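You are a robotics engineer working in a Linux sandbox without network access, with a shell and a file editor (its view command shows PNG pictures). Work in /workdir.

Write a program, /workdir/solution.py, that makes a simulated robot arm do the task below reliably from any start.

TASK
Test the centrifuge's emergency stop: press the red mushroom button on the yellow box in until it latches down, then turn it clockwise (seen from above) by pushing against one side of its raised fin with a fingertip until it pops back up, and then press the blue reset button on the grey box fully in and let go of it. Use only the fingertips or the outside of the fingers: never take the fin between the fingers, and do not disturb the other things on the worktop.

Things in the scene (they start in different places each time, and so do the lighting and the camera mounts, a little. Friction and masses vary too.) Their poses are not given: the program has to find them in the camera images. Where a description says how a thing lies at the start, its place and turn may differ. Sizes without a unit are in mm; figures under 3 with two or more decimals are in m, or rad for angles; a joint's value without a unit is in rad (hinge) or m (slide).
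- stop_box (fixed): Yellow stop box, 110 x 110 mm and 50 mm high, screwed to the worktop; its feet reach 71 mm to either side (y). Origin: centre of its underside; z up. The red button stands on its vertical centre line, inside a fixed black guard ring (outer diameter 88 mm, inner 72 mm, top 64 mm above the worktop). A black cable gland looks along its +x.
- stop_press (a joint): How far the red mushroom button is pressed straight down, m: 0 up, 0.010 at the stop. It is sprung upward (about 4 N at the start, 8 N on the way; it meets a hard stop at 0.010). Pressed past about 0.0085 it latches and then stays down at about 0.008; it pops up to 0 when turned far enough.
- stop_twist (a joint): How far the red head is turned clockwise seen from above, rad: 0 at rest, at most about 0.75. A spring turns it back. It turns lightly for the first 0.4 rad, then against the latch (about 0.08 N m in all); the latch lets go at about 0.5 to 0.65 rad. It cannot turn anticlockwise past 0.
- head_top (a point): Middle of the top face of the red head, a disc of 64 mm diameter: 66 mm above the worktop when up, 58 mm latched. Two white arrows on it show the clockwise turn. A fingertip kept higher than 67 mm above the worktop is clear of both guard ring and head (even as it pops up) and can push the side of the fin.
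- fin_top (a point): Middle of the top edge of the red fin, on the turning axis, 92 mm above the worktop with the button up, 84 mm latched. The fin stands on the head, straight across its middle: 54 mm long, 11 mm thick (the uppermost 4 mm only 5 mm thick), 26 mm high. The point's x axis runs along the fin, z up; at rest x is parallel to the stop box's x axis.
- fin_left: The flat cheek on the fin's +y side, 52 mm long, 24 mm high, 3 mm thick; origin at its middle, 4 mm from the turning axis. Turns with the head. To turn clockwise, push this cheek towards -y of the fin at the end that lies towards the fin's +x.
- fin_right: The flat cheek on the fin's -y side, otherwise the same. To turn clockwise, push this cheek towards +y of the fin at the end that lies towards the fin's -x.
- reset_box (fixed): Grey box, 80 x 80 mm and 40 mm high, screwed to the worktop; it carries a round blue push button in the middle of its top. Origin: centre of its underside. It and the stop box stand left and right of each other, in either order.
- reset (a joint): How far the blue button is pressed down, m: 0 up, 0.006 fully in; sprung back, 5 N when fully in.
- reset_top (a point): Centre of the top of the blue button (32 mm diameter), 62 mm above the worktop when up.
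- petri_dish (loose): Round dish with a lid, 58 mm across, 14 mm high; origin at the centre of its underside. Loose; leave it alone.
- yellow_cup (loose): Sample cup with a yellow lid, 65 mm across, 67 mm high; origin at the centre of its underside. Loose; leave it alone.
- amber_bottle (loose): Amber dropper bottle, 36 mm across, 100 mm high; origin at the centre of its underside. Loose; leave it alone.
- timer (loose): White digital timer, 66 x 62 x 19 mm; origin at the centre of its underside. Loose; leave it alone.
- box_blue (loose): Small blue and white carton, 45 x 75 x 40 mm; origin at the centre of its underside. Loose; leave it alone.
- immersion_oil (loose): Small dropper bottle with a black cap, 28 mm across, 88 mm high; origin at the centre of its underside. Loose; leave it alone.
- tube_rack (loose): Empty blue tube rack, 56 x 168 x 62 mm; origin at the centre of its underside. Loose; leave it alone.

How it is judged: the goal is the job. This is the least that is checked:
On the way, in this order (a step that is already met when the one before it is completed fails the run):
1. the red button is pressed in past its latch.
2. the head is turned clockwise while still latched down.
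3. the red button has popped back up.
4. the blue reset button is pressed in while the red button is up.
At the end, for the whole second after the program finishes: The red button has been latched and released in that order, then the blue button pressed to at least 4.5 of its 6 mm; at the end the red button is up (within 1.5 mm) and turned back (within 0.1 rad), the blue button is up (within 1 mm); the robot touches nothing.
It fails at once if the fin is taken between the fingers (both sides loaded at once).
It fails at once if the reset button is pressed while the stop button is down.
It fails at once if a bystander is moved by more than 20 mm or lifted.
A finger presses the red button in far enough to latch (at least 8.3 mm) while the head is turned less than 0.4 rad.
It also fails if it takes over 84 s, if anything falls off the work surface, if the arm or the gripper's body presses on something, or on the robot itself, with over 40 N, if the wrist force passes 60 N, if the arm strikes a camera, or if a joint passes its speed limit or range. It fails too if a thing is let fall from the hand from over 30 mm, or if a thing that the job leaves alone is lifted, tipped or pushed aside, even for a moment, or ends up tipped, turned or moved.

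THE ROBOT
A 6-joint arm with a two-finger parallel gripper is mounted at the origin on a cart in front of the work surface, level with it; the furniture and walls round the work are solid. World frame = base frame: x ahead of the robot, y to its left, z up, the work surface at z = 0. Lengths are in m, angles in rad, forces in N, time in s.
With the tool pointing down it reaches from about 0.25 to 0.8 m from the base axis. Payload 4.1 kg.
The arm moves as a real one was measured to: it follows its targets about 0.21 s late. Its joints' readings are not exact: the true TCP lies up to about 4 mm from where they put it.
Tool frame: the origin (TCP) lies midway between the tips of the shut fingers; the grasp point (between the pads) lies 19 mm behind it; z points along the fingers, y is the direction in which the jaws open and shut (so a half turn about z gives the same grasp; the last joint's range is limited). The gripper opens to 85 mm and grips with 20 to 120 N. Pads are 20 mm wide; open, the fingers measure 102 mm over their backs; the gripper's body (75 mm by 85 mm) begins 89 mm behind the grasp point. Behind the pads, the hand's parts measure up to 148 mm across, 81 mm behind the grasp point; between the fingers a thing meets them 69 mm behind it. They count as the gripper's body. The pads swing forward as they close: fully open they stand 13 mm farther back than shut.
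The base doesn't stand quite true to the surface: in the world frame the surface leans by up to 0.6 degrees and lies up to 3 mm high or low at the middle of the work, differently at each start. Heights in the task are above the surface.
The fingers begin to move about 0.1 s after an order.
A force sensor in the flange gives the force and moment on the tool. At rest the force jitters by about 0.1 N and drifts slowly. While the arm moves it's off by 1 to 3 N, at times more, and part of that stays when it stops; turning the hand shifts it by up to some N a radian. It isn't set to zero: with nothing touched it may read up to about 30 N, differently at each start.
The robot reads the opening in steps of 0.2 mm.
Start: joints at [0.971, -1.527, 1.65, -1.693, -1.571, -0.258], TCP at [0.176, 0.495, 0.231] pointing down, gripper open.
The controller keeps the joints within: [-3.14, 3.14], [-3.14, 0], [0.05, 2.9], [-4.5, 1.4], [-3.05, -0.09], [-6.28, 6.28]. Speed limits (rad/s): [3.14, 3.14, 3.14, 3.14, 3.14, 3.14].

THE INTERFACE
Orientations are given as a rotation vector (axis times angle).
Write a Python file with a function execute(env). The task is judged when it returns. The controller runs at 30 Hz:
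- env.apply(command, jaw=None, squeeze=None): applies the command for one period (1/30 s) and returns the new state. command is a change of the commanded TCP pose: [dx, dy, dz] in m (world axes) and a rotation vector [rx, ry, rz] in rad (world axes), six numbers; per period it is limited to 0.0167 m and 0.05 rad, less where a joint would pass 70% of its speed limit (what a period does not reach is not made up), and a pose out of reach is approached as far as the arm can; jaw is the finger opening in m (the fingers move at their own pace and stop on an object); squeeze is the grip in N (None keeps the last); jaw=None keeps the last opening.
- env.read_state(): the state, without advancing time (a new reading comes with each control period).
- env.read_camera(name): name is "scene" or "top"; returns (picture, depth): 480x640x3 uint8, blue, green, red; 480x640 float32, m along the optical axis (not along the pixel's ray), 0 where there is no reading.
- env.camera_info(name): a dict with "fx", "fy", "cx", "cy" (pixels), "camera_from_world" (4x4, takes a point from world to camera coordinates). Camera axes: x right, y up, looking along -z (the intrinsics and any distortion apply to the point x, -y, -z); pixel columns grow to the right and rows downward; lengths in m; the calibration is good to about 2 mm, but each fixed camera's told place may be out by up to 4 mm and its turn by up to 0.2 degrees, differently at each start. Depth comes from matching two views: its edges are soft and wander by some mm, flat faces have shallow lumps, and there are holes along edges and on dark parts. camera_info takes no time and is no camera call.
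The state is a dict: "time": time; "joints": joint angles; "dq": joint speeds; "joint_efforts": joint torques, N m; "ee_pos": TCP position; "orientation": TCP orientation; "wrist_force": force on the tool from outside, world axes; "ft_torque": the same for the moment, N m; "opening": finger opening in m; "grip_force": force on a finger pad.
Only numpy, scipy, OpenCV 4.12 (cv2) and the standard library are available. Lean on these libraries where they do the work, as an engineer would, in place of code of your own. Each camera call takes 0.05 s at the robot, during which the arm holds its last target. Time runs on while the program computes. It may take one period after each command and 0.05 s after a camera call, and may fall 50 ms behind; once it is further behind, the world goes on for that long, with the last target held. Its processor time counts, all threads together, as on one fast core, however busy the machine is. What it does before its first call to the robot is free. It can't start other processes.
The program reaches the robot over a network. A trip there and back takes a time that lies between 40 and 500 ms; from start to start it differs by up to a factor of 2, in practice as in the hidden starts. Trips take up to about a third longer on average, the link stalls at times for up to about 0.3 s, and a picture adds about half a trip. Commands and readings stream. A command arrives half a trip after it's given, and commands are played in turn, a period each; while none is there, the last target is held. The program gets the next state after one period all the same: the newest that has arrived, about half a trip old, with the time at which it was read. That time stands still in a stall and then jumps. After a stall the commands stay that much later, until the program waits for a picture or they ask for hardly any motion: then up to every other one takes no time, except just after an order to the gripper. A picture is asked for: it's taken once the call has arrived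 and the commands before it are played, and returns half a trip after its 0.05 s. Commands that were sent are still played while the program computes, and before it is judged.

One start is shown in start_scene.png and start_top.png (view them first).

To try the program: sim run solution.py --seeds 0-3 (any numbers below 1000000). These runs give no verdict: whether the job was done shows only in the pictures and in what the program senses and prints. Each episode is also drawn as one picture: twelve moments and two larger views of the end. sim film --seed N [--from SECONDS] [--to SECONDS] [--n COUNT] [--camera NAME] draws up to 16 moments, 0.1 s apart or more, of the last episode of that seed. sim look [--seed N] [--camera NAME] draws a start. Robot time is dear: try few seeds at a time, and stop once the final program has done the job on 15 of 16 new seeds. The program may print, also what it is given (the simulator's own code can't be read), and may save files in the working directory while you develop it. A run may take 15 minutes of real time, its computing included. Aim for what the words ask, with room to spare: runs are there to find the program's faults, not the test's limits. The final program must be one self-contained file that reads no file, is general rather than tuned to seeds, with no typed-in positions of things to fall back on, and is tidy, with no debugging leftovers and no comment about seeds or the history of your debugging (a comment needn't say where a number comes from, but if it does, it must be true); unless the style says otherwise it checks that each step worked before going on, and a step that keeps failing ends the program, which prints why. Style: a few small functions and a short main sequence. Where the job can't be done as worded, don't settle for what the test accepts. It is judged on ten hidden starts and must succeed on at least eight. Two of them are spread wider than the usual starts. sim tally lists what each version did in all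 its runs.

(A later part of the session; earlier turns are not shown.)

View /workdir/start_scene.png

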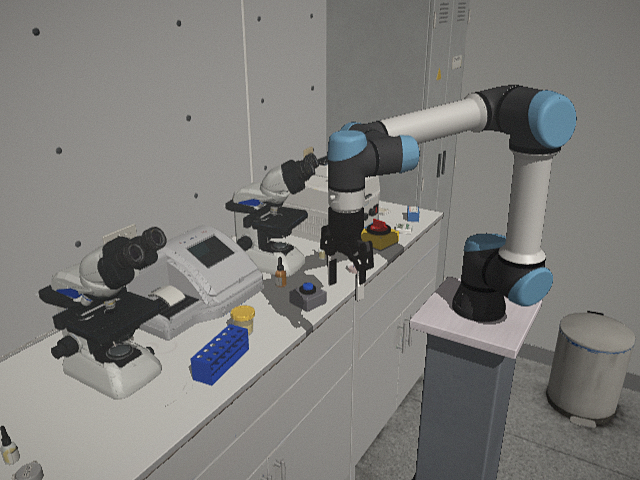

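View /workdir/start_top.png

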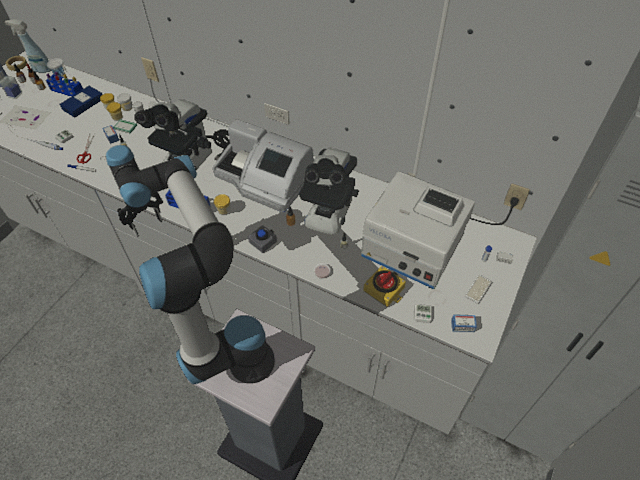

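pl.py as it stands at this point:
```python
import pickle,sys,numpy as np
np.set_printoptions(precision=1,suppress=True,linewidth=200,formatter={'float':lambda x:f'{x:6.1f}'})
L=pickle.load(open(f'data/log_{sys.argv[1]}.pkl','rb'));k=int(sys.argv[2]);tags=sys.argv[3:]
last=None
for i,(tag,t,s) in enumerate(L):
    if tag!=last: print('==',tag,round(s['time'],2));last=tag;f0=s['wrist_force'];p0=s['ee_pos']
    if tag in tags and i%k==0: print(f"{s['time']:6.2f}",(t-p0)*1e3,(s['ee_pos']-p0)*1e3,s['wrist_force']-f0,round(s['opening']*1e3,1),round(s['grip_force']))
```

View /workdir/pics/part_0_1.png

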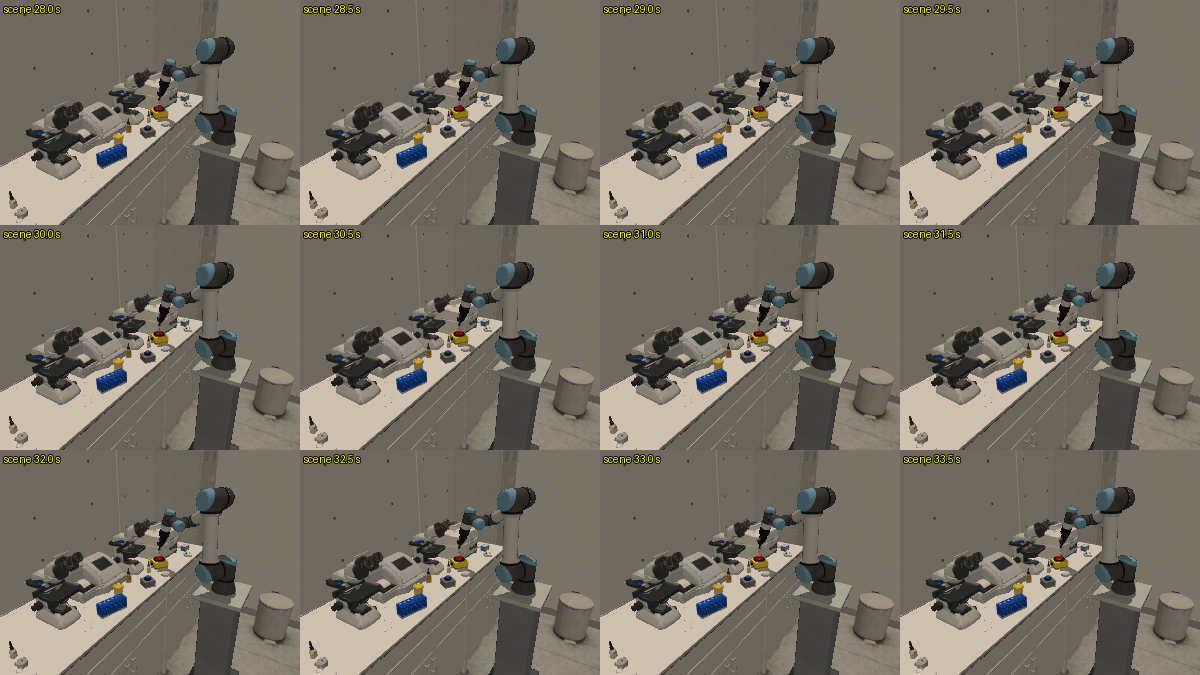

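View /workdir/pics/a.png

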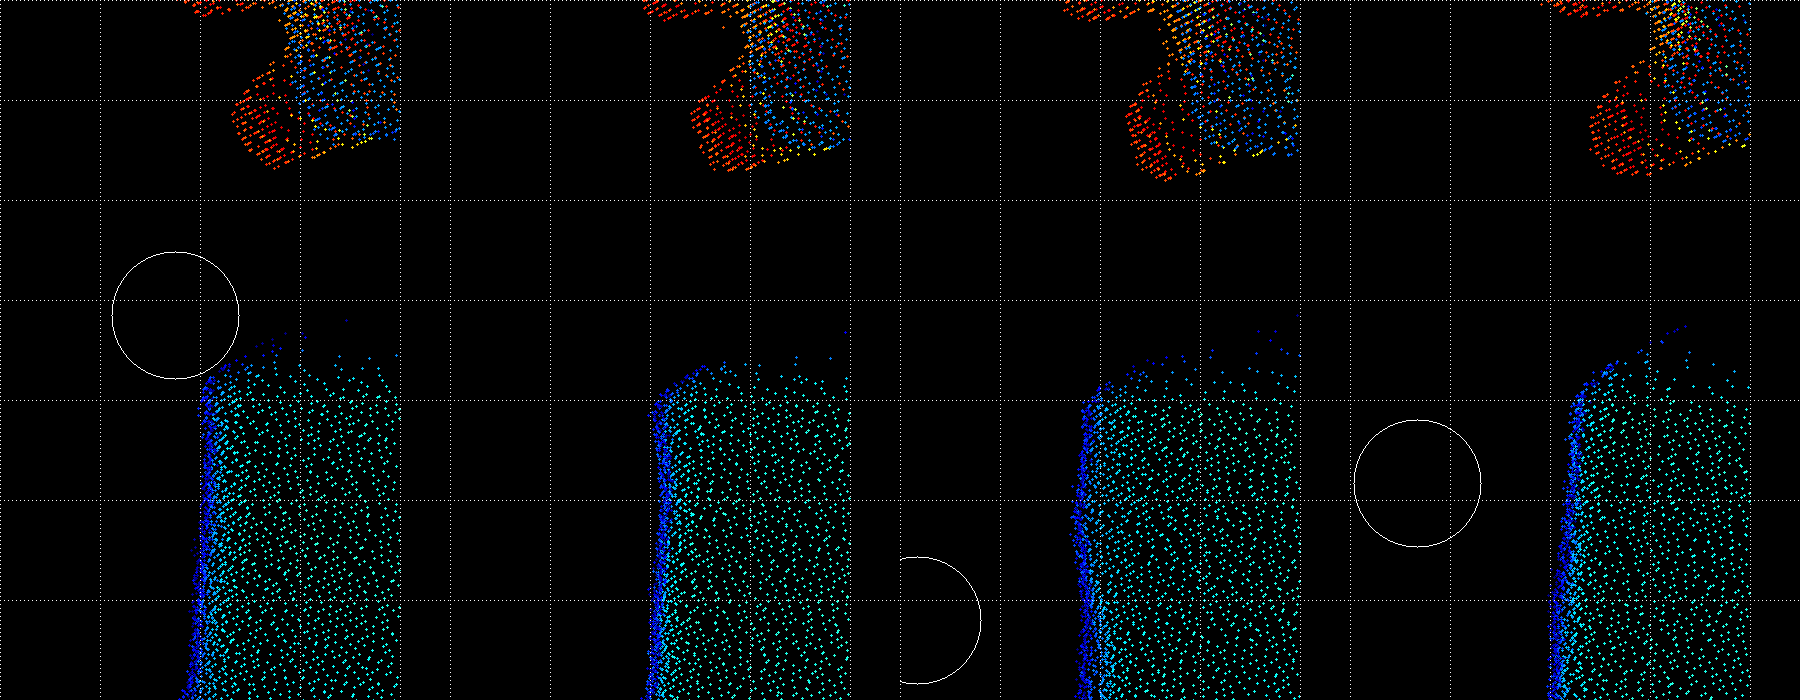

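```bash
cd /workdir; sim run solution.py --seeds 2; ls data; f=$(ls -t data | head -1 | sed 's/log_//;s/.pkl//'); python3 pl.py $f 4 cheek end press lift twist twist2 untwist check reset
```

```text
seed 2: ran (67.13 s, 0.18 s of it while the program computed)
  peaks (forces smoothed over 0.04 s; joint_speed as a share of its limit): {'wrist_N': 21.23, 'joint_speed': 0.34}
  printed:
    ridge 0.07591420640859953 0.0691040035114859
    [(0.16516291778360076, array([ 0.4835, -0.1917, -0.0021]), 0.014442843761689916)] [(0.08764855465790533, array([0.4784, 0.1977, 0.0013]))]
    [ 0.4835 -0.1917 -0.0021] 0.014442843761689916 [0.4784 0.1977 0.0013] 0.46116481911137686 1.8333
    offset [-6.4694 -7.5281  0.0263]
    stop [0.0064 0.0107 0.0002]
    Stopped: the arm does not advance
    log -1.8272
seed 2 drawn, picture: /workdir/pics/film_6_2.png
1 run
g0.pkl
g1.pkl
g2.pkl
g3.pkl
log_-1.8272.pkl
==  0.0
== travel 6.4
== cheek 12.85
 12.89 [   0.0   -0.0   -0.2] [   0.0    0.0   -0.1] [   0.0    0.3    0.0] 0.0 0
 13.06 [   0.0   -0.3   -0.2] [   0.0    0.0   -0.2] [   0.2   -0.1   -0.2] 0.0 0
 13.12 [   0.0   -1.3   -0.2] [   0.0    0.0   -0.2] [   0.1    0.0   -0.3] 0.0 0
 13.32 [   0.0   -2.0   -0.2] [   0.0   -0.0   -0.2] [   0.1   -0.3   -0.2] 0.0 0
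 13.46 [   0.0   -2.0   -0.2] [   0.0   -0.0   -0.2] [   0.1   -0.2   -0.2] 0.0 0
 13.58 [   0.0   -2.2   -0.2] [   0.0   -0.4   -0.2] [   0.0   -0.2   -0.3] 0.0 0
 13.64 [   0.0   -2.5   -0.2] [   0.0   -0.7   -0.2] [   0.6    0.3   -0.4] 0.0 0
 13.86 [   0.1   -3.3   -0.2] [   0.0   -1.7   -0.2] [   0.8    0.0   -0.8] 0.0 0
 13.99 [   0.1   -4.0   -0.2] [   0.0   -2.0   -0.2] [   0.7    0.5   -0.8] 0.0 0
 14.12 [   0.1   -4.3   -0.2] [   0.0   -2.4   -0.2] [   0.6    0.5   -1.0] 0.0 0
 14.25 [   0.1   -4.7   -0.2] [   0.0   -2.8   -0.2] [   0.9    0.5   -0.9] 0.0 0
 14.37 [   0.1   -5.4   -0.2] [   0.1   -3.4   -0.2] [   0.7    0.7   -0.9] 0.0 0
 14.43 [   0.1   -5.6   -0.2] [   0.1   -3.7   -0.2] [   0.6    0.6   -1.0] 0.0 0
 14.62 [   0.1   -6.1   -0.2] [   0.1   -4.2   -0.2] [   0.6    0.9   -0.6] 0.0 0
 14.78 [   0.1   -6.5   -0.2] [   0.1   -4.6   -0.2] [   0.6    0.8   -0.7] 0.0 0
 14.92 [   0.1   -7.1   -0.2] [   0.1   -5.2   -0.2] [   0.4    0.7   -0.9] 0.0 0
 15.03 [   0.1   -7.5   -0.2] [   0.1   -5.6   -0.2] [   0.3    0.8   -0.9] 0.0 0
 15.14 [   0.1   -8.0   -0.2] [   0.1   -6.0   -0.2] [   0.4    1.0   -0.7] 0.0 0
 15.32 [   0.1   -8.4   -0.2] [   0.1   -6.7   -0.2] [   0.3    1.2   -0.5] 0.0 0
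 15.45 [   0.1   -9.1   -0.2] [   0.1   -7.2   -0.2] [   0.5    0.8   -0.4] 0.0 0
 15.57 [   0.1   -9.5   -0.2] [   0.1   -7.6   -0.2] [   0.3    1.4   -0.2] 0.0 0
 15.72 [   0.1  -10.0   -0.2] [   0.1   -8.1   -0.2] [   0.4    0.8   -0.4] 0.0 0
 15.86 [   0.2  -10.6   -0.2] [   0.1   -8.7   -0.2] [   0.1    1.2   -0.4] 0.0 0
 15.89 [   0.2  -10.7   -0.2] [   0.1   -8.8   -0.2] [   0.2    1.2   -0.4] 0.0 0
 16.11 [   0.2  -11.2   -0.2] [   0.1   -9.6   -0.2] [  -0.2    1.0   -0.1] 0.0 0
 16.24 [   0.2  -12.0   -0.2] [   0.2  -10.1   -0.2] [   0.5    0.8   -0.4] 0.0 0
 16.32 [   0.2  -12.3   -0.2] [   0.2  -10.4   -0.2] [   0.6    1.0   -0.4] 0.0 0
 16.48 [   0.2  -12.6   -0.2] [   0.2  -10.7   -0.2] [   0.7    0.9   -0.7] 0.0 0
 16.65 [   0.2  -13.2   -0.2] [   0.2  -11.4   -0.2] [   0.4    0.9   -0.5] 0.0 0
 16.75 [   0.2  -13.7   -0.2] [   0.2  -11.8   -0.2] [   0.4    0.7   -0.6] 0.0 0
 16.79 [   0.2  -13.9   -0.2] [   0.2  -11.9   -0.2] [   0.5    0.6   -0.8] 0.0 0
 17.05 [   0.2  -14.5   -0.2] [   0.2  -12.8   -0.2] [   0.3    0.5   -0.9] 0.0 0
 17.19 [   0.2  -15.1   -0.2] [   0.2  -13.2   -0.2] [   0.2    0.6   -0.9] 0.0 0
 17.32 [   0.2  -15.5   -0.2] [   0.2  -13.6   -0.2] [   0.3    0.8   -1.0] 0.0 0
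 17.45 [   0.2  -16.0   -0.2] [   0.2  -14.1   -0.2] [   0.4    0.7   -1.2] 0.0 0
 17.57 [   0.2  -16.5   -0.2] [   0.2  -14.6   -0.2] [   0.4    0.7   -1.2] 0.0 0
 17.71 [   0.2  -16.9   -0.2] [   0.2  -15.0   -0.2] [   0.6    0.2   -1.2] 0.0 0
 17.84 [   0.3  -17.3   -0.2] [   0.2  -15.5   -0.2] [   0.3    0.7   -0.9] 0.0 0
 17.98 [   0.3  -17.8   -0.2] [   0.2  -16.0   -0.2] [   0.3    0.8   -0.9] 0.0 0
 18.11 [   0.3  -18.3   -0.2] [   0.2  -16.5   -0.2] [   0.4    0.8   -0.8] 0.0 0
 18.25 [   0.3  -18.9   -0.2] [   0.2  -16.9   -0.2] [   0.5    0.9   -0.3] 0.0 0
 18.38 [   0.3  -19.3   -0.2] [   0.3  -17.4   -0.2] [   0.5    1.0   -0.5] 0.0 0
 18.52 [   0.3  -19.7   -0.2] [   0.3  -17.8   -0.2] [   0.3    1.2   -0.7] 0.0 0
 18.63 [   0.3  -20.2   -0.2] [   0.3  -18.2   -0.2] [   0.4    1.1   -0.8] 0.0 0
 18.77 [   0.3  -20.7   -0.2] [   0.3  -18.8   -0.2] [   0.6    0.9   -0.7] 0.0 0
 18.88 [   0.3  -21.2   -0.2] [   0.3  -19.2   -0.2] [   0.5    1.1   -0.8] 0.0 0
 18.97 [   0.3  -21.5   -0.2] [   0.3  -19.5   -0.2] [   0.4    1.8   -0.5] -0.0 0
 19.19 [   0.3  -21.7   -0.2] [   0.3  -20.1   -0.2] [  -0.2    3.9    0.7] -0.0 1
 19.31 [   0.3  -22.3   -0.2] [   0.4  -20.3   -0.2] [  -0.4    5.0    1.4] -0.0 2
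== round 19.46
== end 21.29
 21.32 [  -0.0   -0.3    0.0] [  -0.0   -0.1    0.0] [   0.0   -0.0    0.1] 0.0 0
 21.46 [  -0.0   -0.3    0.0] [  -0.0   -0.3    0.0] [   0.1   -0.1   -0.0] 0.0 0
 21.49 [   1.1   -0.3    0.0] [  -0.0   -0.3    0.0] [   0.1   -0.1   -0.1] 0.0 0
 21.73 [   2.0   -0.3    0.0] [  -0.0   -0.3    0.0] [   0.2    0.0   -0.2] 0.0 0
 21.85 [   2.0   -0.3    0.0] [   0.0   -0.3    0.0] [  -0.0   -0.2    0.1] 0.0 0
 21.92 [   2.1   -0.3    0.0] [   0.1   -0.3    0.0] [   0.2   -0.3    0.1] 0.0 0
 22.11 [   2.6   -0.3    0.0] [   1.1   -0.3    0.0] [   0.0   -0.5   -0.0] 0.0 0
 22.24 [   3.6   -0.3    0.0] [   1.7   -0.3    0.0] [   0.2   -0.4    0.1] 0.0 0
 22.33 [   3.8   -0.3    0.0] [   1.9   -0.3    0.0] [   0.1   -0.3    0.2] 0.0 0
 22.48 [   4.0   -0.3    0.0] [   2.0   -0.3    0.0] [   0.0   -0.6    0.0] 0.0 0
 22.62 [   4.4   -0.3    0.0] [   2.4   -0.3    0.0] [  -0.1   -0.8    0.1] 0.0 0
 22.73 [   4.8   -0.3    0.0] [   3.0   -0.3    0.0] [  -0.4   -0.6    0.4] 0.0 0
 22.92 [   5.6   -0.3    0.0] [   3.7   -0.3    0.0] [  -0.3   -0.5    0.5] 0.0 0
 23.06 [   6.0   -0.2    0.0] [   4.1   -0.3    0.0] [  -0.5   -0.8    0.5] 0.0 0
 23.14 [   6.2   -0.2    0.0] [   4.3   -0.3    0.0] [  -0.5   -0.7    0.7] 0.0 0
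 23.31 [   6.8   -0.2    0.0] [   5.0   -0.3    0.0] [  -0.5   -0.6    0.6] 0.0 0
 23.45 [   7.4   -0.2    0.0] [   5.5   -0.3   -0.0] [  -1.2   -0.7    0.8] 0.0 0
 23.58 [   7.8   -0.2    0.0] [   5.8   -0.3   -0.0] [  -2.5   -0.8    1.8] 0.0 1
 23.68 [   8.0   -0.2    0.0] [   6.0   -0.3   -0.0] [  -3.3   -0.4    2.4] 0.0 1
 23.85 [   5.9   -0.2    0.0] [   6.5   -0.4   -0.0] [  -6.0   -0.8    4.4] 0.0 3
== away 23.88
== press 26.51
 26.57 [   0.0   -0.0   -0.1] [   0.0   -0.0   -0.0] [   0.2   -0.2   -0.0] 0.0 0
 26.76 [   0.0   -0.0   -0.4] [   0.0   -0.0   -0.1] [   0.1   -0.3   -0.0] 0.0 0
 26.93 [   0.0   -0.0   -1.4] [   0.0   -0.0   -0.1] [  -0.2   -0.4    0.2] 0.0 0
 27.02 [   0.0   -0.0   -2.1] [   0.0   -0.0   -0.1] [  -0.1   -0.5    0.0] 0.0 0
 27.12 [   0.0   -0.0   -2.1] [   0.0   -0.0   -0.1] [  -0.2   -0.5    0.1] 0.0 0
 27.25 [   0.0   -0.0   -2.1] [   0.0   -0.0   -0.2] [  -0.1   -0.4    0.2] 0.0 0
 27.45 [   0.0   -0.0   -2.6] [   0.0   -0.0   -1.2] [  -0.2   -0.4    0.2] 0.0 0
 27.57 [   0.0   -0.0   -3.7] [   0.0    0.0   -1.8] [   0.0   -0.6    0.1] 0.0 0
 27.72 [   0.0   -0.0   -4.0] [   0.0   -0.0   -2.0] [   0.1   -0.1    0.6] 0.0 0
 27.85 [   0.0   -0.0   -4.2] [   0.0   -0.0   -2.3] [   0.0   -0.4    0.5] 0.0 0
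 27.98 [   0.0   -0.0   -4.7] [   0.0   -0.0   -2.9] [   0.4    0.0    0.5] 0.0 0
 28.06 [   0.0   -0.0   -5.2] [   0.0   -0.0   -3.3] [   0.3    0.0    0.1] 0.0 0
 28.16 [   0.0   -0.0   -5.6] [   0.0   -0.0   -3.7] [   0.4    0.0    0.0] 0.0 0
 28.36 [   0.0   -0.0   -6.2] [   0.0   -0.0   -4.2] [   0.3    0.2    0.4] 0.0 0
 28.47 [   0.0   -0.0   -6.5] [   0.0   -0.0   -4.6] [   0.5   -0.1    0.2] 0.0 0
 28.65 [   0.0   -0.0   -7.0] [   0.0   -0.0   -5.2] [   1.0   -0.1    0.4] 0.0 0
 28.78 [   0.0   -0.0   -7.5] [   0.0   -0.0   -5.6] [   0.9   -0.1    0.7] 0.0 0
 28.87 [   0.0   -0.0   -7.9] [   0.0   -0.0   -5.9] [   1.2    0.0    0.7] 0.0 0
 29.04 [   0.0   -0.0   -8.3] [   0.0   -0.0   -6.5] [   0.6    0.0    0.7] 0.0 0
 29.13 [   0.0   -0.0   -8.8] [   0.0   -0.0   -6.9] [   0.7   -0.1    0.7] 0.0 0
 29.28 [   0.0   -0.0   -9.3] [   0.1   -0.0   -7.4] [   0.2    0.0    2.2] 0.0 1
 29.43 [   0.0   -0.0   -9.5] [   0.2   -0.1   -7.6] [  -0.5    0.5    4.3] 0.0 2
 29.59 [   0.0   -0.0   -9.9] [   0.2   -0.1   -8.0] [  -0.5    0.4    4.8] 0.0 2
 29.67 [   0.0   -0.0  -10.2] [   0.2   -0.1   -8.3] [  -0.5    0.4    4.5] 0.0 2
 29.83 [   0.0   -0.0  -10.8] [   0.2   -0.1   -8.9] [  -0.8    0.3    4.8] 0.0 2
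 29.98 [   0.0   -0.0  -11.2] [   0.2   -0.2   -9.2] [  -1.1    0.5    6.0] 0.0 3
 30.10 [   0.0   -0.0  -11.4] [   0.3   -0.2   -9.5] [  -1.5    0.9    7.3] 0.0 3
 30.24 [   0.0   -0.0  -11.7] [   0.3   -0.2   -9.8] [  -1.4    1.0    7.9] 0.0 4
 30.36 [   0.0   -0.0  -12.1] [   0.3   -0.2  -10.2] [  -1.7    1.1    8.2] 0.0 4
 30.49 [   0.0   -0.0  -12.5] [   0.3   -0.2  -10.5] [  -1.8    1.0    8.2] 0.0 4
 30.63 [   0.0   -0.0  -12.7] [   0.3   -0.2  -10.8] [  -2.1    1.0    8.3] 0.0 4
 30.63 [   0.0   -0.0  -12.8] [   0.3   -0.2  -10.8] [  -2.1    1.0    8.3] 0.0 4
 30.88 [   0.0   -0.0  -13.0] [   0.4   -0.2  -11.3] [  -1.8    1.2    8.8] 0.0 4
 31.06 [   0.0   -0.0  -13.5] [   0.4   -0.2  -11.7] [  -1.6    1.0    9.0] 0.0 5
 31.16 [   0.0   -0.0  -13.8] [   0.4   -0.2  -11.8] [  -1.7    1.2    9.1] 0.0 5
 31.31 [   0.0   -0.0  -14.0] [   0.4   -0.2  -12.0] [  -1.6    1.2    9.0] 0.0 5
 31.46 [   0.0   -0.0  -14.4] [   0.4   -0.2  -12.5] [  -1.3    1.2    8.0] 0.0 4
 31.54 [   0.0   -0.0  -14.7] [   0.3   -0.2  -12.8] [  -1.2    1.2    7.2] 0.0 4
 31.68 [   0.0   -0.0  -15.2] [   0.3   -0.2  -13.2] [  -0.8    1.2    6.9] 0.0 4
 31.79 [   0.0   -0.0  -15.4] [   0.3   -0.2  -13.5] [  -0.8    1.2    6.6] 0.0 3
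 31.98 [   0.0   -0.0  -15.9] [   0.3   -0.2  -14.0] [  -0.7    1.2    5.8] 0.0 3
 32.08 [   0.0   -0.0  -16.2] [   0.3   -0.2  -14.3] [  -0.8    1.2    5.2] 0.0 3
 32.23 [   0.0   -0.0  -16.7] [   0.2   -0.1  -14.8] [  -0.2    1.1    4.0] 0.0 2
 32.38 [   0.0   -0.0  -17.2] [   0.2   -0.1  -15.2] [  -0.1    1.0    4.0] 0.0 2
 32.48 [   0.0   -0.0  -17.4] [   0.3   -0.2  -15.4] [  -0.9    1.1    6.0] 0.0 3
 32.66 [   0.0   -0.0  -17.7] [   0.3   -0.2  -15.8] [  -1.3    1.1    7.4] 0.0 4
 32.77 [   0.0   -0.0  -18.0] [   0.3   -0.2  -16.1] [  -1.5    1.2    7.5] 0.0 4
 32.88 [   0.0   -0.0  -18.4] [   0.3   -0.2  -16.4] [  -1.5    1.1    7.6] 0.0 4
 33.03 [   0.0   -0.0  -18.7] [   0.4   -0.2  -16.8] [  -1.5    1.3    7.9] 0.0 4
 33.19 [   0.0   -0.0  -19.1] [   0.4   -0.2  -17.2] [  -1.4    1.2    7.9] 0.0 4
 33.27 [   0.0   -0.0  -19.3] [   0.4   -0.2  -17.3] [  -1.7    1.0    8.2] 0.0 4
 33.45 [   0.0   -0.0  -19.7] [   0.4   -0.2  -17.8] [  -1.5    1.1    8.7] 0.0 5
 33.57 [   0.0   -0.0  -19.9] [   0.5   -0.3  -17.9] [  -2.6    1.6   11.4] 0.0 6
 33.69 [   0.0   -0.0  -20.0] [   0.6   -0.4  -18.0] [  -3.1    1.8   14.2] 0.0 7
== lift 33.79
 33.79 [  -0.7    0.4    0.6] [   0.0    0.0    0.0] [   0.0    0.0    0.0] 0.0 8
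 33.96 [  -0.6    0.4    1.2] [   0.2   -0.1   -0.1] [  -0.8   -0.0    3.0] 0.0 9
 34.11 [  -0.4    0.3    2.4] [   0.2   -0.2   -0.2] [  -0.9    0.3    4.8] 0.0 10
 34.26 [  -0.2    0.1    3.8] [  -0.1    0.0    0.2] [   1.0   -0.4   -5.3] 0.0 6
 34.39 [  -0.1    0.0    4.8] [  -0.3    0.2    1.0] [   1.9   -0.7   -8.8] 0.0 4
 34.47 [  -0.0    0.0    5.0] [  -0.3    0.2    1.6] [   2.1   -0.9   -9.1] 0.0 4
 34.62 [  -0.0    0.0    5.0] [  -0.2    0.1    2.7] [   1.6   -0.5  -11.0] 0.0 3
 34.75 [  -0.0    0.0    5.0] [  -0.3    0.2    3.4] [   3.6   -1.8  -16.6] 0.0 0
 34.89 [  -0.0    0.0    5.0] [  -0.1    0.1    4.3] [   3.4   -2.1  -16.6] 0.0 0
 35.03 [  -0.0    0.0    5.0] [  -0.1    0.0    4.8] [   3.3   -2.1  -16.8] 0.0 0
 35.17 [  -0.0    0.0    5.3] [  -0.0    0.0    5.0] [   3.3   -1.9  -16.9] 0.0 0
 35.33 [  -0.0    0.0   10.0] [  -0.0    0.0    5.0] [   3.4   -2.0  -16.8] 0.0 0
 35.41 [  -0.0    0.0   16.7] [  -0.0    0.0    5.0] [   3.5   -2.2  -16.7] 0.0 0
 35.55 [  -0.0    0.0   20.0] [  -0.0    0.0    5.1] [   3.3   -2.2  -16.9] 0.0 0
 35.70 [  -0.0    0.0   20.0] [  -0.1    0.1    6.7] [   3.7   -2.0  -16.9] 0.0 0
 35.83 [  -0.0    0.0   20.0] [  -0.1    0.0   11.2] [   3.9   -1.5  -16.4] 0.0 0
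 35.98 [  -0.0    0.0   20.0] [   0.0   -0.0   16.8] [   3.7   -1.8  -16.6] 0.0 0
 36.11 [  -0.0    0.0   20.0] [   0.0   -0.0   18.9] [   3.1   -1.2  -16.7] 0.0 0
 36.25 [  -0.0    0.0   20.0] [  -0.0    0.0   19.8] [   3.4   -1.4  -16.6] 0.0 0
== totwist 36.28
== twist 39.15
 39.18 [  -0.0    0.2   -0.2] [   0.0   -0.0   -0.0] [  -0.1    0.1    0.1] 0.0 0
 39.30 [  -0.1    1.8   -0.2] [   0.0   -0.0   -0.1] [  -0.2   -0.4   -0.3] 0.0 0
 39.42 [  -0.3    4.3   -0.2] [   0.0   -0.0   -0.2] [  -0.2   -0.3   -0.0] 0.0 0
 39.57 [  -0.5    6.9   -0.2] [   0.0    0.1   -0.2] [  -0.3   -0.4   -0.1] 0.0 0
 39.72 [  -0.7    8.8   -0.2] [  -0.1    0.9   -0.2] [  -0.1   -1.0   -0.3] 0.0 0
 39.84 [  -0.7    9.4   -0.2] [  -0.2    2.5   -0.2] [  -0.6   -0.5   -0.5] 0.0 0
 39.98 [  -0.8   11.3   -0.2] [  -0.3    4.6   -0.2] [  -0.3   -0.9   -0.5] 0.0 0
 40.11 [  -0.8   12.7   -0.2] [  -0.5    6.8   -0.2] [  -0.2   -0.8   -0.7] 0.0 0
 40.23 [  -0.8   12.7   -0.2] [  -0.6    8.2   -0.2] [   0.1   -1.6   -0.2] 0.0 0
 40.38 [  -0.8   12.7   -0.2] [  -0.7    9.7   -0.2] [   0.1   -1.9   -0.6] -0.0 0
 40.51 [  -0.8   12.7   -0.2] [  -0.8   11.1   -0.1] [  -1.4   -2.2   -0.2] -0.0 1
 40.66 [  -0.8   12.7   -0.2] [  -0.9   12.2   -0.1] [  -1.5   -1.7   -0.5] -0.0 1
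== twist2 40.69
 40.74 [   0.1    0.5   -0.0] [  -0.0    0.1   -0.0] [  -0.1   -0.1    0.0] -0.0 1
 40.86 [   0.3    0.9   -0.0] [  -0.0    0.2   -0.0] [   0.0   -0.2    0.1] -0.0 1
 41.05 [   0.9    1.8   -0.0] [  -0.0    0.3    0.0] [  -0.0    0.1   -0.1] -0.0 1
 41.17 [   1.1    2.3   -0.0] [  -0.0    0.3    0.0] [  -0.0   -0.2    0.1] -0.0 1
 41.28 [   1.2    2.3   -0.0] [   0.0    0.4    0.0] [   0.1   -0.1   -0.1] -0.0 1
 41.45 [   1.4    2.7   -0.0] [   0.4    1.0   -0.0] [  -0.1   -0.3   -0.4] 0.0 1
 41.55 [   1.7    3.3   -0.0] [   0.6    1.5   -0.0] [   0.3   -0.7   -0.4] 0.0 1
 41.73 [   2.1    3.9   -0.0] [   0.9    2.0   -0.1] [  -0.3   -0.4   -0.3] 0.0 1
 41.83 [   2.2    4.0   -0.0] [   1.0    2.1   -0.1] [  -0.5   -0.3   -0.5] 0.0 1
 41.99 [   2.4    4.4   -0.0] [   1.3    2.6   -0.1] [  -0.8   -0.0   -0.2] 0.0 1
 42.09 [   2.7    4.8   -0.0] [   1.6    3.1   -0.1] [  -0.8   -0.2   -0.3] 0.0 1
 42.24 [   3.0    5.4   -0.0] [   1.8    3.6   -0.1] [  -1.0   -0.4   -0.1] 0.0 1
 42.38 [   3.2    5.8   -0.0] [   2.0    3.9   -0.1] [  -0.7   -0.4    0.4] 0.0 1
 42.49 [   3.4    6.1   -0.0] [   2.2    4.3   -0.1] [  -0.8   -0.3    0.2] 0.0 1
 42.61 [   3.6    6.5   -0.0] [   2.5    4.7   -0.1] [  -0.9   -0.7    0.5] 0.0 1
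 42.79 [   3.9    7.0   -0.0] [   2.8    5.2   -0.1] [  -2.5   -1.8    0.8] 0.0 2
 42.88 [   4.1    7.2   -0.0] [   2.8    5.3   -0.1] [  -3.1   -2.5    0.9] 0.0 2
 43.05 [   4.2    7.4   -0.0] [   3.0    5.7   -0.1] [  -3.9   -2.6    1.3] 0.0 2
 43.18 [   4.5    7.9   -0.0] [   3.2    6.1   -0.1] [  -4.8   -2.5    1.8] 0.0 3
 43.26 [   4.6    8.1   -0.0] [   3.4    6.3   -0.1] [  -5.1   -2.3    1.8] 0.0 3
 43.45 [   4.8    8.4   -0.0] [   3.6    6.7   -0.1] [  -5.7   -1.9    2.5] 0.0 3
 43.57 [   5.0    8.8   -0.0] [   3.7    7.0   -0.1] [  -5.6   -2.0    2.5] 0.0 3
 43.68 [   5.3    9.2   -0.0] [   4.2    7.4    0.0] [  -2.8   -1.7    2.9] 0.0 2
 43.80 [   5.5    9.5   -0.0] [   4.6    7.4    0.4] [  -1.7   -2.6    4.3] -0.0 2
 43.98 [   5.5    9.5   -0.0] [   4.8    7.9    0.3] [  -2.3   -2.9    4.2] -0.0 3
 44.12 [   5.9   10.2   -0.0] [   5.0    8.2    0.3] [  -2.6   -3.1    4.0] -0.0 3
 44.24 [   6.0   10.4   -0.0] [   5.0    8.3    0.3] [  -2.8   -2.8    4.2] -0.0 3
 44.38 [   6.1   10.6   -0.0] [   5.2    8.6    0.3] [  -3.3   -2.9    4.3] -0.0 3
 44.51 [   6.3   11.0   -0.0] [   5.4    9.1    0.2] [  -3.8   -3.1    4.4] -0.0 3
 44.65 [   6.6   11.4   -0.0] [   5.6    9.5    0.2] [  -4.2   -2.8    4.3] -0.0 3
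 44.78 [   6.7   11.7   -0.0] [   5.7    9.7    0.2] [  -4.4   -3.0    4.4] -0.0 3
 44.92 [   6.9   12.0   -0.0] [   5.9   10.0    0.2] [  -5.0   -3.0    4.6] -0.0 3
 45.06 [   7.1   12.3   -0.0] [   6.1   10.4    0.2] [  -5.2   -3.1    4.4] 0.0 4
 45.14 [   7.3   12.5   -0.0] [   6.2   10.6    0.2] [  -5.8   -3.5    4.4] 0.0 4
 45.32 [   7.4   12.8   -0.0] [   6.3   10.8    0.1] [  -6.7   -4.6    4.5] 0.0 5
 45.39 [   7.4   12.9   -0.0] [   6.4   10.9    0.2] [  -7.2   -4.9    4.4] 0.0 5
 45.49 [   7.5   13.0   -0.0] [   6.4   11.0    0.1] [  -7.8   -5.8    4.4] 0.0 6
== untwist 45.67
 45.71 [  -0.3   -0.3   -0.2] [   0.0    0.0   -0.0] [  -0.2   -0.2    0.3] 0.0 7
 45.85 [  -0.6   -0.8   -0.2] [   0.1    0.1   -0.0] [  -0.6   -0.8    0.2] 0.0 7
 45.95 [  -1.3   -1.6   -0.2] [   0.1    0.2   -0.0] [  -0.7   -1.0    0.2] 0.0 7
 46.07 [  -2.1   -2.8   -0.2] [  -0.0   -0.0   -0.0] [   0.3    0.2    0.0] 0.0 6
 46.22 [  -3.0   -4.0   -0.2] [  -0.5   -0.7    0.0] [   4.0    4.4   -0.3] 0.0 4
 46.37 [  -4.0   -5.3   -0.2] [  -0.9   -1.5    0.0] [   5.6    5.4   -0.6] -0.0 3
 46.49 [  -4.9   -6.6   -0.2] [  -1.4   -2.3    0.1] [   6.9    5.8   -0.1] -0.0 3
 46.57 [  -5.6   -7.6   -0.2] [  -1.8   -2.9    0.2] [   7.7    5.7   -1.0] -0.0 2
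 46.79 [  -6.1   -8.3   -0.2] [  -3.1   -4.9    0.2] [  11.2    5.7   -3.2] -0.0 1
 46.90 [  -6.3   -8.5   -0.2] [  -3.8   -5.8    0.1] [  12.1    6.1   -4.3] -0.0 1
 47.04 [  -6.2   -9.8   -0.2] [  -4.8   -6.7   -0.0] [  11.4    8.1   -4.5] -0.0 0
 47.19 [  -6.1  -13.0   -0.2] [  -5.6   -7.7   -0.1] [  10.9    7.8   -5.1] -0.0 0
 47.33 [  -5.9  -17.0   -0.2] [  -6.0   -8.3   -0.1] [  11.2    7.9   -4.6] -0.0 0
 47.45 [  -5.8  -20.8   -0.2] [  -6.2   -8.9   -0.1] [  11.2    8.4   -4.4] -0.0 0
 47.57 [  -5.7  -23.2   -0.2] [  -6.2  -10.5   -0.1] [  10.8    8.7   -4.3] -0.0 0
 47.72 [  -5.7  -23.5    1.5] [  -6.1  -13.8   -0.1] [  10.6    9.0   -4.2] -0.0 0
 47.83 [  -5.7  -23.5   12.2] [  -5.9  -16.7   -0.2] [  10.4    9.0   -4.3] 0.0 0
 47.98 [  -5.7  -23.5   25.8] [  -5.8  -20.4   -0.2] [  11.0    9.3   -4.7] 0.0 0
 48.11 [  -5.7  -23.5   34.4] [  -5.8  -22.4    0.1] [  10.9    9.1   -4.9] 0.0 0
 48.24 [  -5.1  -23.0   34.8] [  -5.8  -23.1    4.0] [  10.5    8.8   -5.8] 0.0 0
 48.31 [  -2.7  -20.9   34.5] [  -5.7  -23.3    8.3] [  10.5    9.2   -5.4] 0.0 0
 48.52 [   1.0  -17.7   34.2] [  -5.5  -23.6   25.4] [  10.5    8.5   -4.4] 0.0 0
 48.62 [   5.6  -13.7   33.7] [  -5.4  -23.6   30.7] [  10.5    8.9   -5.1] 0.0 0
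 48.73 [  10.4   -9.5   33.3] [  -5.0  -23.1   33.3] [  10.1    8.9   -5.0] 0.0 0
 48.92 [  15.1   -5.4   32.8] [  -2.0  -20.4   34.2] [  10.1    8.8   -5.4] 0.0 0
 48.98 [  19.1   -2.0   32.4] [  -0.5  -19.1   34.2] [   9.0    8.8   -4.9] 0.0 0
 49.18 [  21.8    0.4   32.1] [   5.7  -13.7   33.7] [   9.4    8.5   -4.1] 0.0 0
 49.30 [  22.9    1.3   32.0] [   9.8  -10.1   33.3] [   9.9    8.6   -4.9] 0.0 0
 49.42 [  22.9    1.3   28.3] [  13.6   -6.7   32.9] [   9.9    8.4   -4.8] 0.0 0
 49.58 [  22.9    1.3   23.4] [  17.7   -3.2   32.6] [   9.9    8.5   -4.2] 0.0 0
 49.67 [  22.9    1.3   23.0] [  19.7   -1.4   32.4] [   8.8    8.8   -5.3] 0.0 0
 49.83 [  22.9    1.3   23.0] [  22.0    0.6   31.9] [   9.2    8.7   -4.8] 0.0 0
 49.98 [  22.9    1.3   23.0] [  22.7    1.1   28.9] [   9.4    7.9   -4.1] 0.0 0
 50.09 [  22.9    1.3   23.0] [  22.8    1.3   25.8] [   9.3    8.2   -4.8] 0.0 0
 50.26 [  22.9    1.3   23.0] [  22.8    1.3   23.7] [   9.2    8.6   -4.5] 0.0 0
== check 50.36
 50.38 [   0.0   -0.0   -0.3] [   0.0   -0.0   -0.0] [   0.1    0.0    0.0] 0.0 0
 50.52 [   0.0   -0.0   -0.3] [   0.0   -0.0   -0.2] [   0.2   -0.3    0.0] 0.0 0
 50.65 [   0.0   -0.0   -1.3] [   0.0    0.0   -0.2] [   0.2   -0.4   -0.1] 0.0 0
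 50.78 [   0.0   -0.0   -2.3] [   0.0   -0.0   -0.2] [   0.2   -0.2    0.2] 0.0 0
 50.92 [   0.0   -0.0   -2.3] [   0.0   -0.0   -0.3] [   0.3   -0.0    0.1] 0.0 0
 51.02 [   0.0   -0.0   -2.5] [   0.0   -0.0   -0.5] [  -0.0   -0.1    0.2] 0.0 0
 51.18 [   0.0   -0.0   -3.2] [   0.0   -0.0   -1.4] [   0.1    0.3   -0.1] 0.0 0
 51.33 [   0.0   -0.0   -4.0] [   0.0    0.0   -2.0] [   0.0    0.2   -0.4] 0.0 0
 51.45 [   0.0   -0.0   -4.3] [   0.0   -0.0   -2.3] [   0.3    0.0   -0.3] 0.0 0
 51.55 [   0.0   -0.0   -4.5] [   0.1   -0.0   -2.5] [   0.1   -0.1    1.5] 0.0 1
 51.69 [   0.0   -0.0   -4.9] [   0.2   -0.1   -3.0] [  -0.5    0.2    3.6] 0.0 2
 51.83 [   0.0   -0.0   -5.5] [   0.2   -0.1   -3.6] [  -0.7    0.5    3.4] 0.0 2
 51.97 [   0.0   -0.0   -5.9] [   0.2   -0.1   -3.9] [  -0.9    0.5    4.0] 0.0 2
 52.11 [   0.0   -0.0   -6.2] [   0.2   -0.1   -4.2] [  -0.4    0.5    4.3] 0.0 2
 52.21 [   0.0   -0.0   -6.3] [   0.3   -0.2   -4.5] [  -1.0    0.7    5.9] 0.0 3
 52.36 [   0.0   -0.0   -6.3] [   0.3   -0.2   -4.9] [  -1.3    0.8    7.1] 0.0 4
 52.48 [   0.0   -0.0   -6.3] [   0.3   -0.2   -5.3] [  -1.5    1.1    7.1] 0.0 4
 52.61 [   0.0   -0.0   -6.3] [   0.3   -0.2   -5.5] [  -1.5    1.0    7.1] 0.0 4
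 52.73 [   0.0   -0.0   -6.3] [   0.3   -0.2   -5.6] [  -1.3    0.7    7.4] 0.0 4
 52.90 [   0.0   -0.0   -6.3] [   0.3   -0.2   -5.7] [  -1.5    0.7    7.3] 0.0 4
 53.01 [   0.0   -0.0   -6.3] [   0.3   -0.2   -5.7] [  -1.6    0.7    7.3] 0.0 4
 53.15 [   0.0   -0.0   -6.3] [   0.3   -0.2   -5.7] [  -1.4    0.8    7.2] 0.0 4
 53.30 [   0.0   -0.0   -6.3] [   0.3   -0.2   -5.7] [  -1.6    0.8    7.3] 0.0 4
 53.45 [   0.0   -0.0   -6.3] [   0.3   -0.2   -5.7] [  -1.5    0.8    7.2] 0.0 4
 53.58 [   0.0   -0.0   -6.3] [   0.3   -0.2   -5.7] [  -1.5    1.1    7.4] 0.0 4
 53.69 [   0.0   -0.0   -6.3] [   0.3   -0.2   -5.7] [  -1.5    1.0    7.4] 0.0 4
 53.85 [   0.0   -0.0   -6.3] [   0.3   -0.2   -5.7] [  -1.6    0.9    7.2] 0.0 4
 53.98 [   0.0   -0.0   -6.3] [   0.3   -0.2   -5.7] [  -1.6    0.8    7.2] 0.0 4
 54.08 [   0.0   -0.0   -6.3] [   0.3   -0.2   -5.7] [  -1.4    0.9    7.3] 0.0 4
 54.25 [   0.0   -0.0   -6.3] [   0.3   -0.2   -5.7] [  -1.6    1.0    7.3] 0.0 4
 54.37 [   0.0   -0.0   -6.3] [   0.3   -0.2   -5.7] [  -1.5    0.8    7.2] 0.0 4
 54.48 [   0.0   -0.0   -6.3] [   0.3   -0.2   -5.7] [  -1.4    0.8    7.3] 0.0 4
 54.61 [   0.0   -0.0   -6.3] [   0.3   -0.2   -5.7] [  -1.3    0.8    7.3] 0.0 4
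 54.78 [   0.0   -0.0   -6.3] [   0.3   -0.2   -5.7] [  -1.5    0.9    7.3] 0.0 4
 54.89 [   0.0   -0.0   -6.3] [   0.3   -0.2   -5.7] [  -1.4    0.9    7.2] 0.0 4
 54.98 [   0.0   -0.0   -6.3] [   0.3   -0.2   -5.7] [  -1.7    1.0    7.3] 0.0 4
 55.18 [   0.0   -0.0   -6.3] [   0.3   -0.2   -5.7] [  -1.4    1.0    7.7] 0.0 4
 55.30 [   0.0   -0.0   -6.3] [   0.3   -0.2   -5.7] [  -1.7    1.1    7.2] 0.0 4
 55.46 [   0.0   -0.0   -6.3] [   0.3   -0.2   -5.7] [  -1.3    0.9    7.3] 0.0 4
 55.58 [   0.0   -0.0   -6.3] [   0.3   -0.2   -5.7] [  -1.3    1.1    7.6] 0.0 4
 55.69 [   0.0   -0.0   -6.3] [   0.3   -0.2   -5.7] [  -1.4    1.0    7.4] 0.0 4
 55.83 [   0.0   -0.0   -6.3] [   0.3   -0.2   -5.7] [  -1.4    1.0    7.3] 0.0 4
 55.86 [   0.0   -0.0   -6.3] [   0.3   -0.2   -5.7] [  -1.5    0.8    7.5] 0.0 4
 56.06 [   0.0   -0.0   -6.3] [   0.3   -0.2   -5.7] [  -1.6    0.8    7.4] 0.0 4
 56.25 [   0.0   -0.0   -6.3] [   0.3   -0.2   -5.7] [  -1.3    0.9    7.2] 0.0 4
 56.36 [   0.0   -0.0   -6.3] [   0.3   -0.2   -5.7] [  -1.5    0.9    7.2] 0.0 4
 56.44 [   0.0   -0.0   -6.3] [   0.3   -0.2   -5.7] [  -1.6    1.0    7.4] 0.0 4
 56.64 [   0.0   -0.0   -6.3] [   0.3   -0.2   -5.7] [  -1.3    1.0    7.3] 0.0 4
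 56.77 [   0.0   -0.0   -6.3] [   0.3   -0.2   -5.7] [  -1.5    0.7    7.4] 0.0 4
 56.91 [   0.0   -0.0   -6.3] [   0.3   -0.2   -5.7] [  -1.3    0.9    7.3] 0.0 4
 57.04 [   0.0   -0.0   -6.3] [   0.3   -0.2   -5.7] [  -1.6    0.8    7.1] 0.0 4
 57.17 [   0.0   -0.0   -6.3] [   0.3   -0.2   -5.7] [  -1.5    0.8    7.1] 0.0 4
 57.29 [   0.0   -0.0   -6.3] [   0.3   -0.2   -5.7] [  -1.4    0.9    7.3] 0.0 4
 57.37 [   0.0   -0.0   -6.3] [   0.3   -0.2   -5.7] [  -1.4    1.3    7.3] 0.0 4
 57.58 [   0.0   -0.0   -6.3] [   0.3   -0.2   -5.7] [  -1.3    1.0    7.2] 0.0 4
 57.70 [   0.0   -0.0   -6.3] [   0.3   -0.2   -5.7] [  -1.6    0.9    7.3] 0.0 4
 57.85 [   0.0   -0.0   -6.3] [   0.3   -0.2   -5.7] [  -1.5    1.0    7.3] 0.0 4
 57.98 [   0.0   -0.0   -6.3] [   0.3   -0.2   -5.7] [  -1.7    0.9    7.4] 0.0 4
 58.12 [   0.0   -0.0   -6.3] [   0.3   -0.2   -5.7] [  -1.5    1.1    7.3] 0.0 4
 58.26 [   0.0   -0.0   -6.3] [   0.3   -0.2   -5.7] [  -1.6    1.2    7.3] 0.0 4
 58.38 [   0.0   -0.0   -6.3] [   0.3   -0.2   -5.7] [  -1.5    1.1    7.6] 0.0 4
 58.52 [   0.0   -0.0   -6.3] [   0.3   -0.2   -5.7] [  -1.6    1.0    7.1] 0.0 4
 58.65 [   0.0   -0.0   -6.3] [   0.3   -0.2   -5.7] [  -1.6    0.8    7.4] 0.0 4
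 58.73 [   0.0   -0.0   -6.3] [   0.3   -0.2   -5.7] [  -1.7    0.9    7.2] 0.0 4
 58.86 [   0.0   -0.0   -6.3] [   0.3   -0.2   -5.7] [  -1.6    0.9    7.2] 0.0 4
 59.06 [   0.0   -0.0   -6.3] [   0.3   -0.2   -5.7] [  -1.4    1.1    7.3] 0.0 4
 59.17 [   0.0   -0.0   -6.3] [   0.3   -0.2   -5.7] [  -1.6    0.8    7.2] 0.0 4
 59.33 [   0.0   -0.0   -6.3] [   0.3   -0.2   -5.7] [  -1.4    0.7    7.4] 0.0 4
 59.45 [   0.0   -0.0   -6.3] [   0.3   -0.2   -5.7] [  -1.5    1.0    7.2] 0.0 4
 59.59 [   0.0   -0.0   -6.3] [   0.3   -0.2   -5.7] [  -1.6    1.0    7.2] 0.0 4
 59.71 [   0.0   -0.0   -6.3] [   0.3   -0.2   -5.7] [  -1.7    1.0    7.3] 0.0 4
 59.83 [   0.0   -0.0   -6.3] [   0.3   -0.2   -5.7] [  -1.9    1.1    7.3] 0.0 4
 59.98 [   0.0   -0.0   -6.3] [   0.3   -0.2   -5.7] [  -1.5    0.8    7.3] 0.0 4
 60.11 [   0.0   -0.0   -6.3] [   0.3   -0.2   -5.7] [  -1.4    0.8    7.5] 0.0 4
 60.19 [   0.0   -0.0   -6.3] [   0.3   -0.2   -5.7] [  -1.4    0.8    7.2] 0.0 4
 60.38 [   0.0   -0.0   -6.3] [   0.3   -0.2   -5.7] [  -1.4    0.8    7.3] 0.0 4
 60.52 [   0.0   -0.0   -6.3] [   0.3   -0.2   -5.7] [  -1.7    1.0    7.2] 0.0 4
 60.62 [   0.0   -0.0   -6.3] [   0.3   -0.2   -5.7] [  -1.7    1.0    7.0] 0.0 4
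 60.75 [   0.0   -0.0   -6.3] [   0.3   -0.2   -5.7] [  -1.5    0.8    7.2] 0.0 4
 60.92 [   0.0   -0.0   -6.3] [   0.3   -0.2   -5.7] [  -1.6    0.8    7.4] 0.0 4
 61.05 [   0.0   -0.0   -6.3] [   0.3   -0.2   -5.7] [  -1.7    1.0    7.2] 0.0 4
 61.18 [   0.0   -0.0   -6.3] [   0.3   -0.2   -5.7] [  -1.7    0.8    7.2] 0.0 4
 61.33 [   0.0   -0.0   -6.3] [   0.3   -0.2   -5.7] [  -1.6    0.9    7.5] 0.0 4
 61.43 [   0.0   -0.0   -6.3] [   0.3   -0.2   -5.7] [  -1.4    1.0    7.1] 0.0 4
 61.56 [   0.0   -0.0   -6.3] [   0.3   -0.2   -5.7] [  -1.8    1.0    7.3] 0.0 4
 61.72 [   0.0   -0.0   -6.3] [   0.3   -0.2   -5.7] [  -1.6    0.9    7.3] 0.0 4
 61.86 [   0.0   -0.0   -6.3] [   0.3   -0.2   -5.7] [  -1.7    1.1    7.1] 0.0 4
 61.98 [   0.0   -0.0   -6.3] [   0.3   -0.2   -5.7] [  -1.5    0.9    7.3] 0.0 4
 62.02 [   0.0   -0.0   -6.3] [   0.3   -0.2   -5.7] [  -1.4    0.9    7.3] 0.0 4
 62.23 [   0.0   -0.0   -6.3] [   0.3   -0.2   -5.7] [  -1.5    0.9    7.3] 0.0 4
 62.32 [   0.0   -0.0   -6.3] [   0.3   -0.2   -5.7] [  -1.6    0.9    7.3] 0.0 4
 62.51 [   0.0   -0.0   -6.3] [   0.3   -0.2   -5.7] [  -1.5    0.9    7.1] 0.0 4
 62.63 [   0.0   -0.0   -6.3] [   0.3   -0.2   -5.7] [  -1.5    1.0    7.2] 0.0 4
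 62.79 [   0.0   -0.0   -6.3] [   0.3   -0.2   -5.7] [  -1.7    0.8    7.1] 0.0 4
 62.89 [   0.0   -0.0   -6.3] [   0.3   -0.2   -5.7] [  -1.5    0.9    7.3] 0.0 4
 63.02 [   0.0   -0.0   -6.3] [   0.3   -0.2   -5.7] [  -1.6    0.8    7.2] 0.0 4
 63.19 [   0.0   -0.0   -6.3] [   0.3   -0.2   -5.7] [  -1.7    1.1    7.3] 0.0 4
 63.33 [   0.0   -0.0   -6.3] [   0.3   -0.2   -5.7] [  -1.6    1.0    7.1] 0.0 4
 63.43 [   0.0   -0.0   -6.3] [   0.3   -0.2   -5.7] [  -1.7    0.8    7.1] 0.0 4
 63.56 [   0.0   -0.0   -6.3] [   0.3   -0.2   -5.7] [  -1.6    0.8    7.3] 0.0 4
 63.69 [   0.0   -0.0   -6.3] [   0.3   -0.2   -5.7] [  -1.5    0.8    7.5] 0.0 4
 63.83 [   0.0   -0.0   -6.3] [   0.3   -0.2   -5.7] [  -1.3    0.8    7.3] 0.0 4
 63.98 [   0.0   -0.0   -6.3] [   0.3   -0.2   -5.7] [  -1.6    1.0    7.3] 0.0 4
 64.07 [   0.0   -0.0   -6.3] [   0.3   -0.2   -5.7] [  -1.5    0.8    7.4] 0.0 4
 64.18 [   0.0   -0.0   -6.3] [   0.3   -0.2   -5.7] [  -1.5    0.9    7.3] 0.0 4
 64.36 [   0.0   -0.0   -6.3] [   0.3   -0.2   -5.7] [  -1.8    0.9    7.4] 0.0 4
 64.42 [   0.0   -0.0   -6.3] [   0.3   -0.2   -5.7] [  -1.8    0.8    7.2] 0.0 4
 64.65 [   0.0   -0.0   -6.3] [   0.3   -0.2   -5.7] [  -1.4    1.1    7.0] 0.0 4
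 64.76 [   0.0   -0.0   -6.3] [   0.3   -0.2   -5.7] [  -1.5    0.7    7.5] 0.0 4
 64.89 [   0.0   -0.0   -6.3] [   0.3   -0.2   -5.7] [  -1.4    0.9    7.3] 0.0 4
 64.98 [   0.0   -0.0   -6.3] [   0.3   -0.2   -5.7] [  -1.5    1.0    7.3] 0.0 4
 65.16 [   0.0   -0.0   -6.3] [   0.3   -0.2   -5.7] [  -1.5    0.9    7.5] 0.0 4
 65.30 [   0.0   -0.0   -6.3] [   0.3   -0.2   -5.7] [  -1.3    0.9    7.0] 0.0 4
 65.44 [   0.0   -0.0   -6.3] [   0.3   -0.2   -5.7] [  -1.7    0.8    7.2] 0.0 4
```

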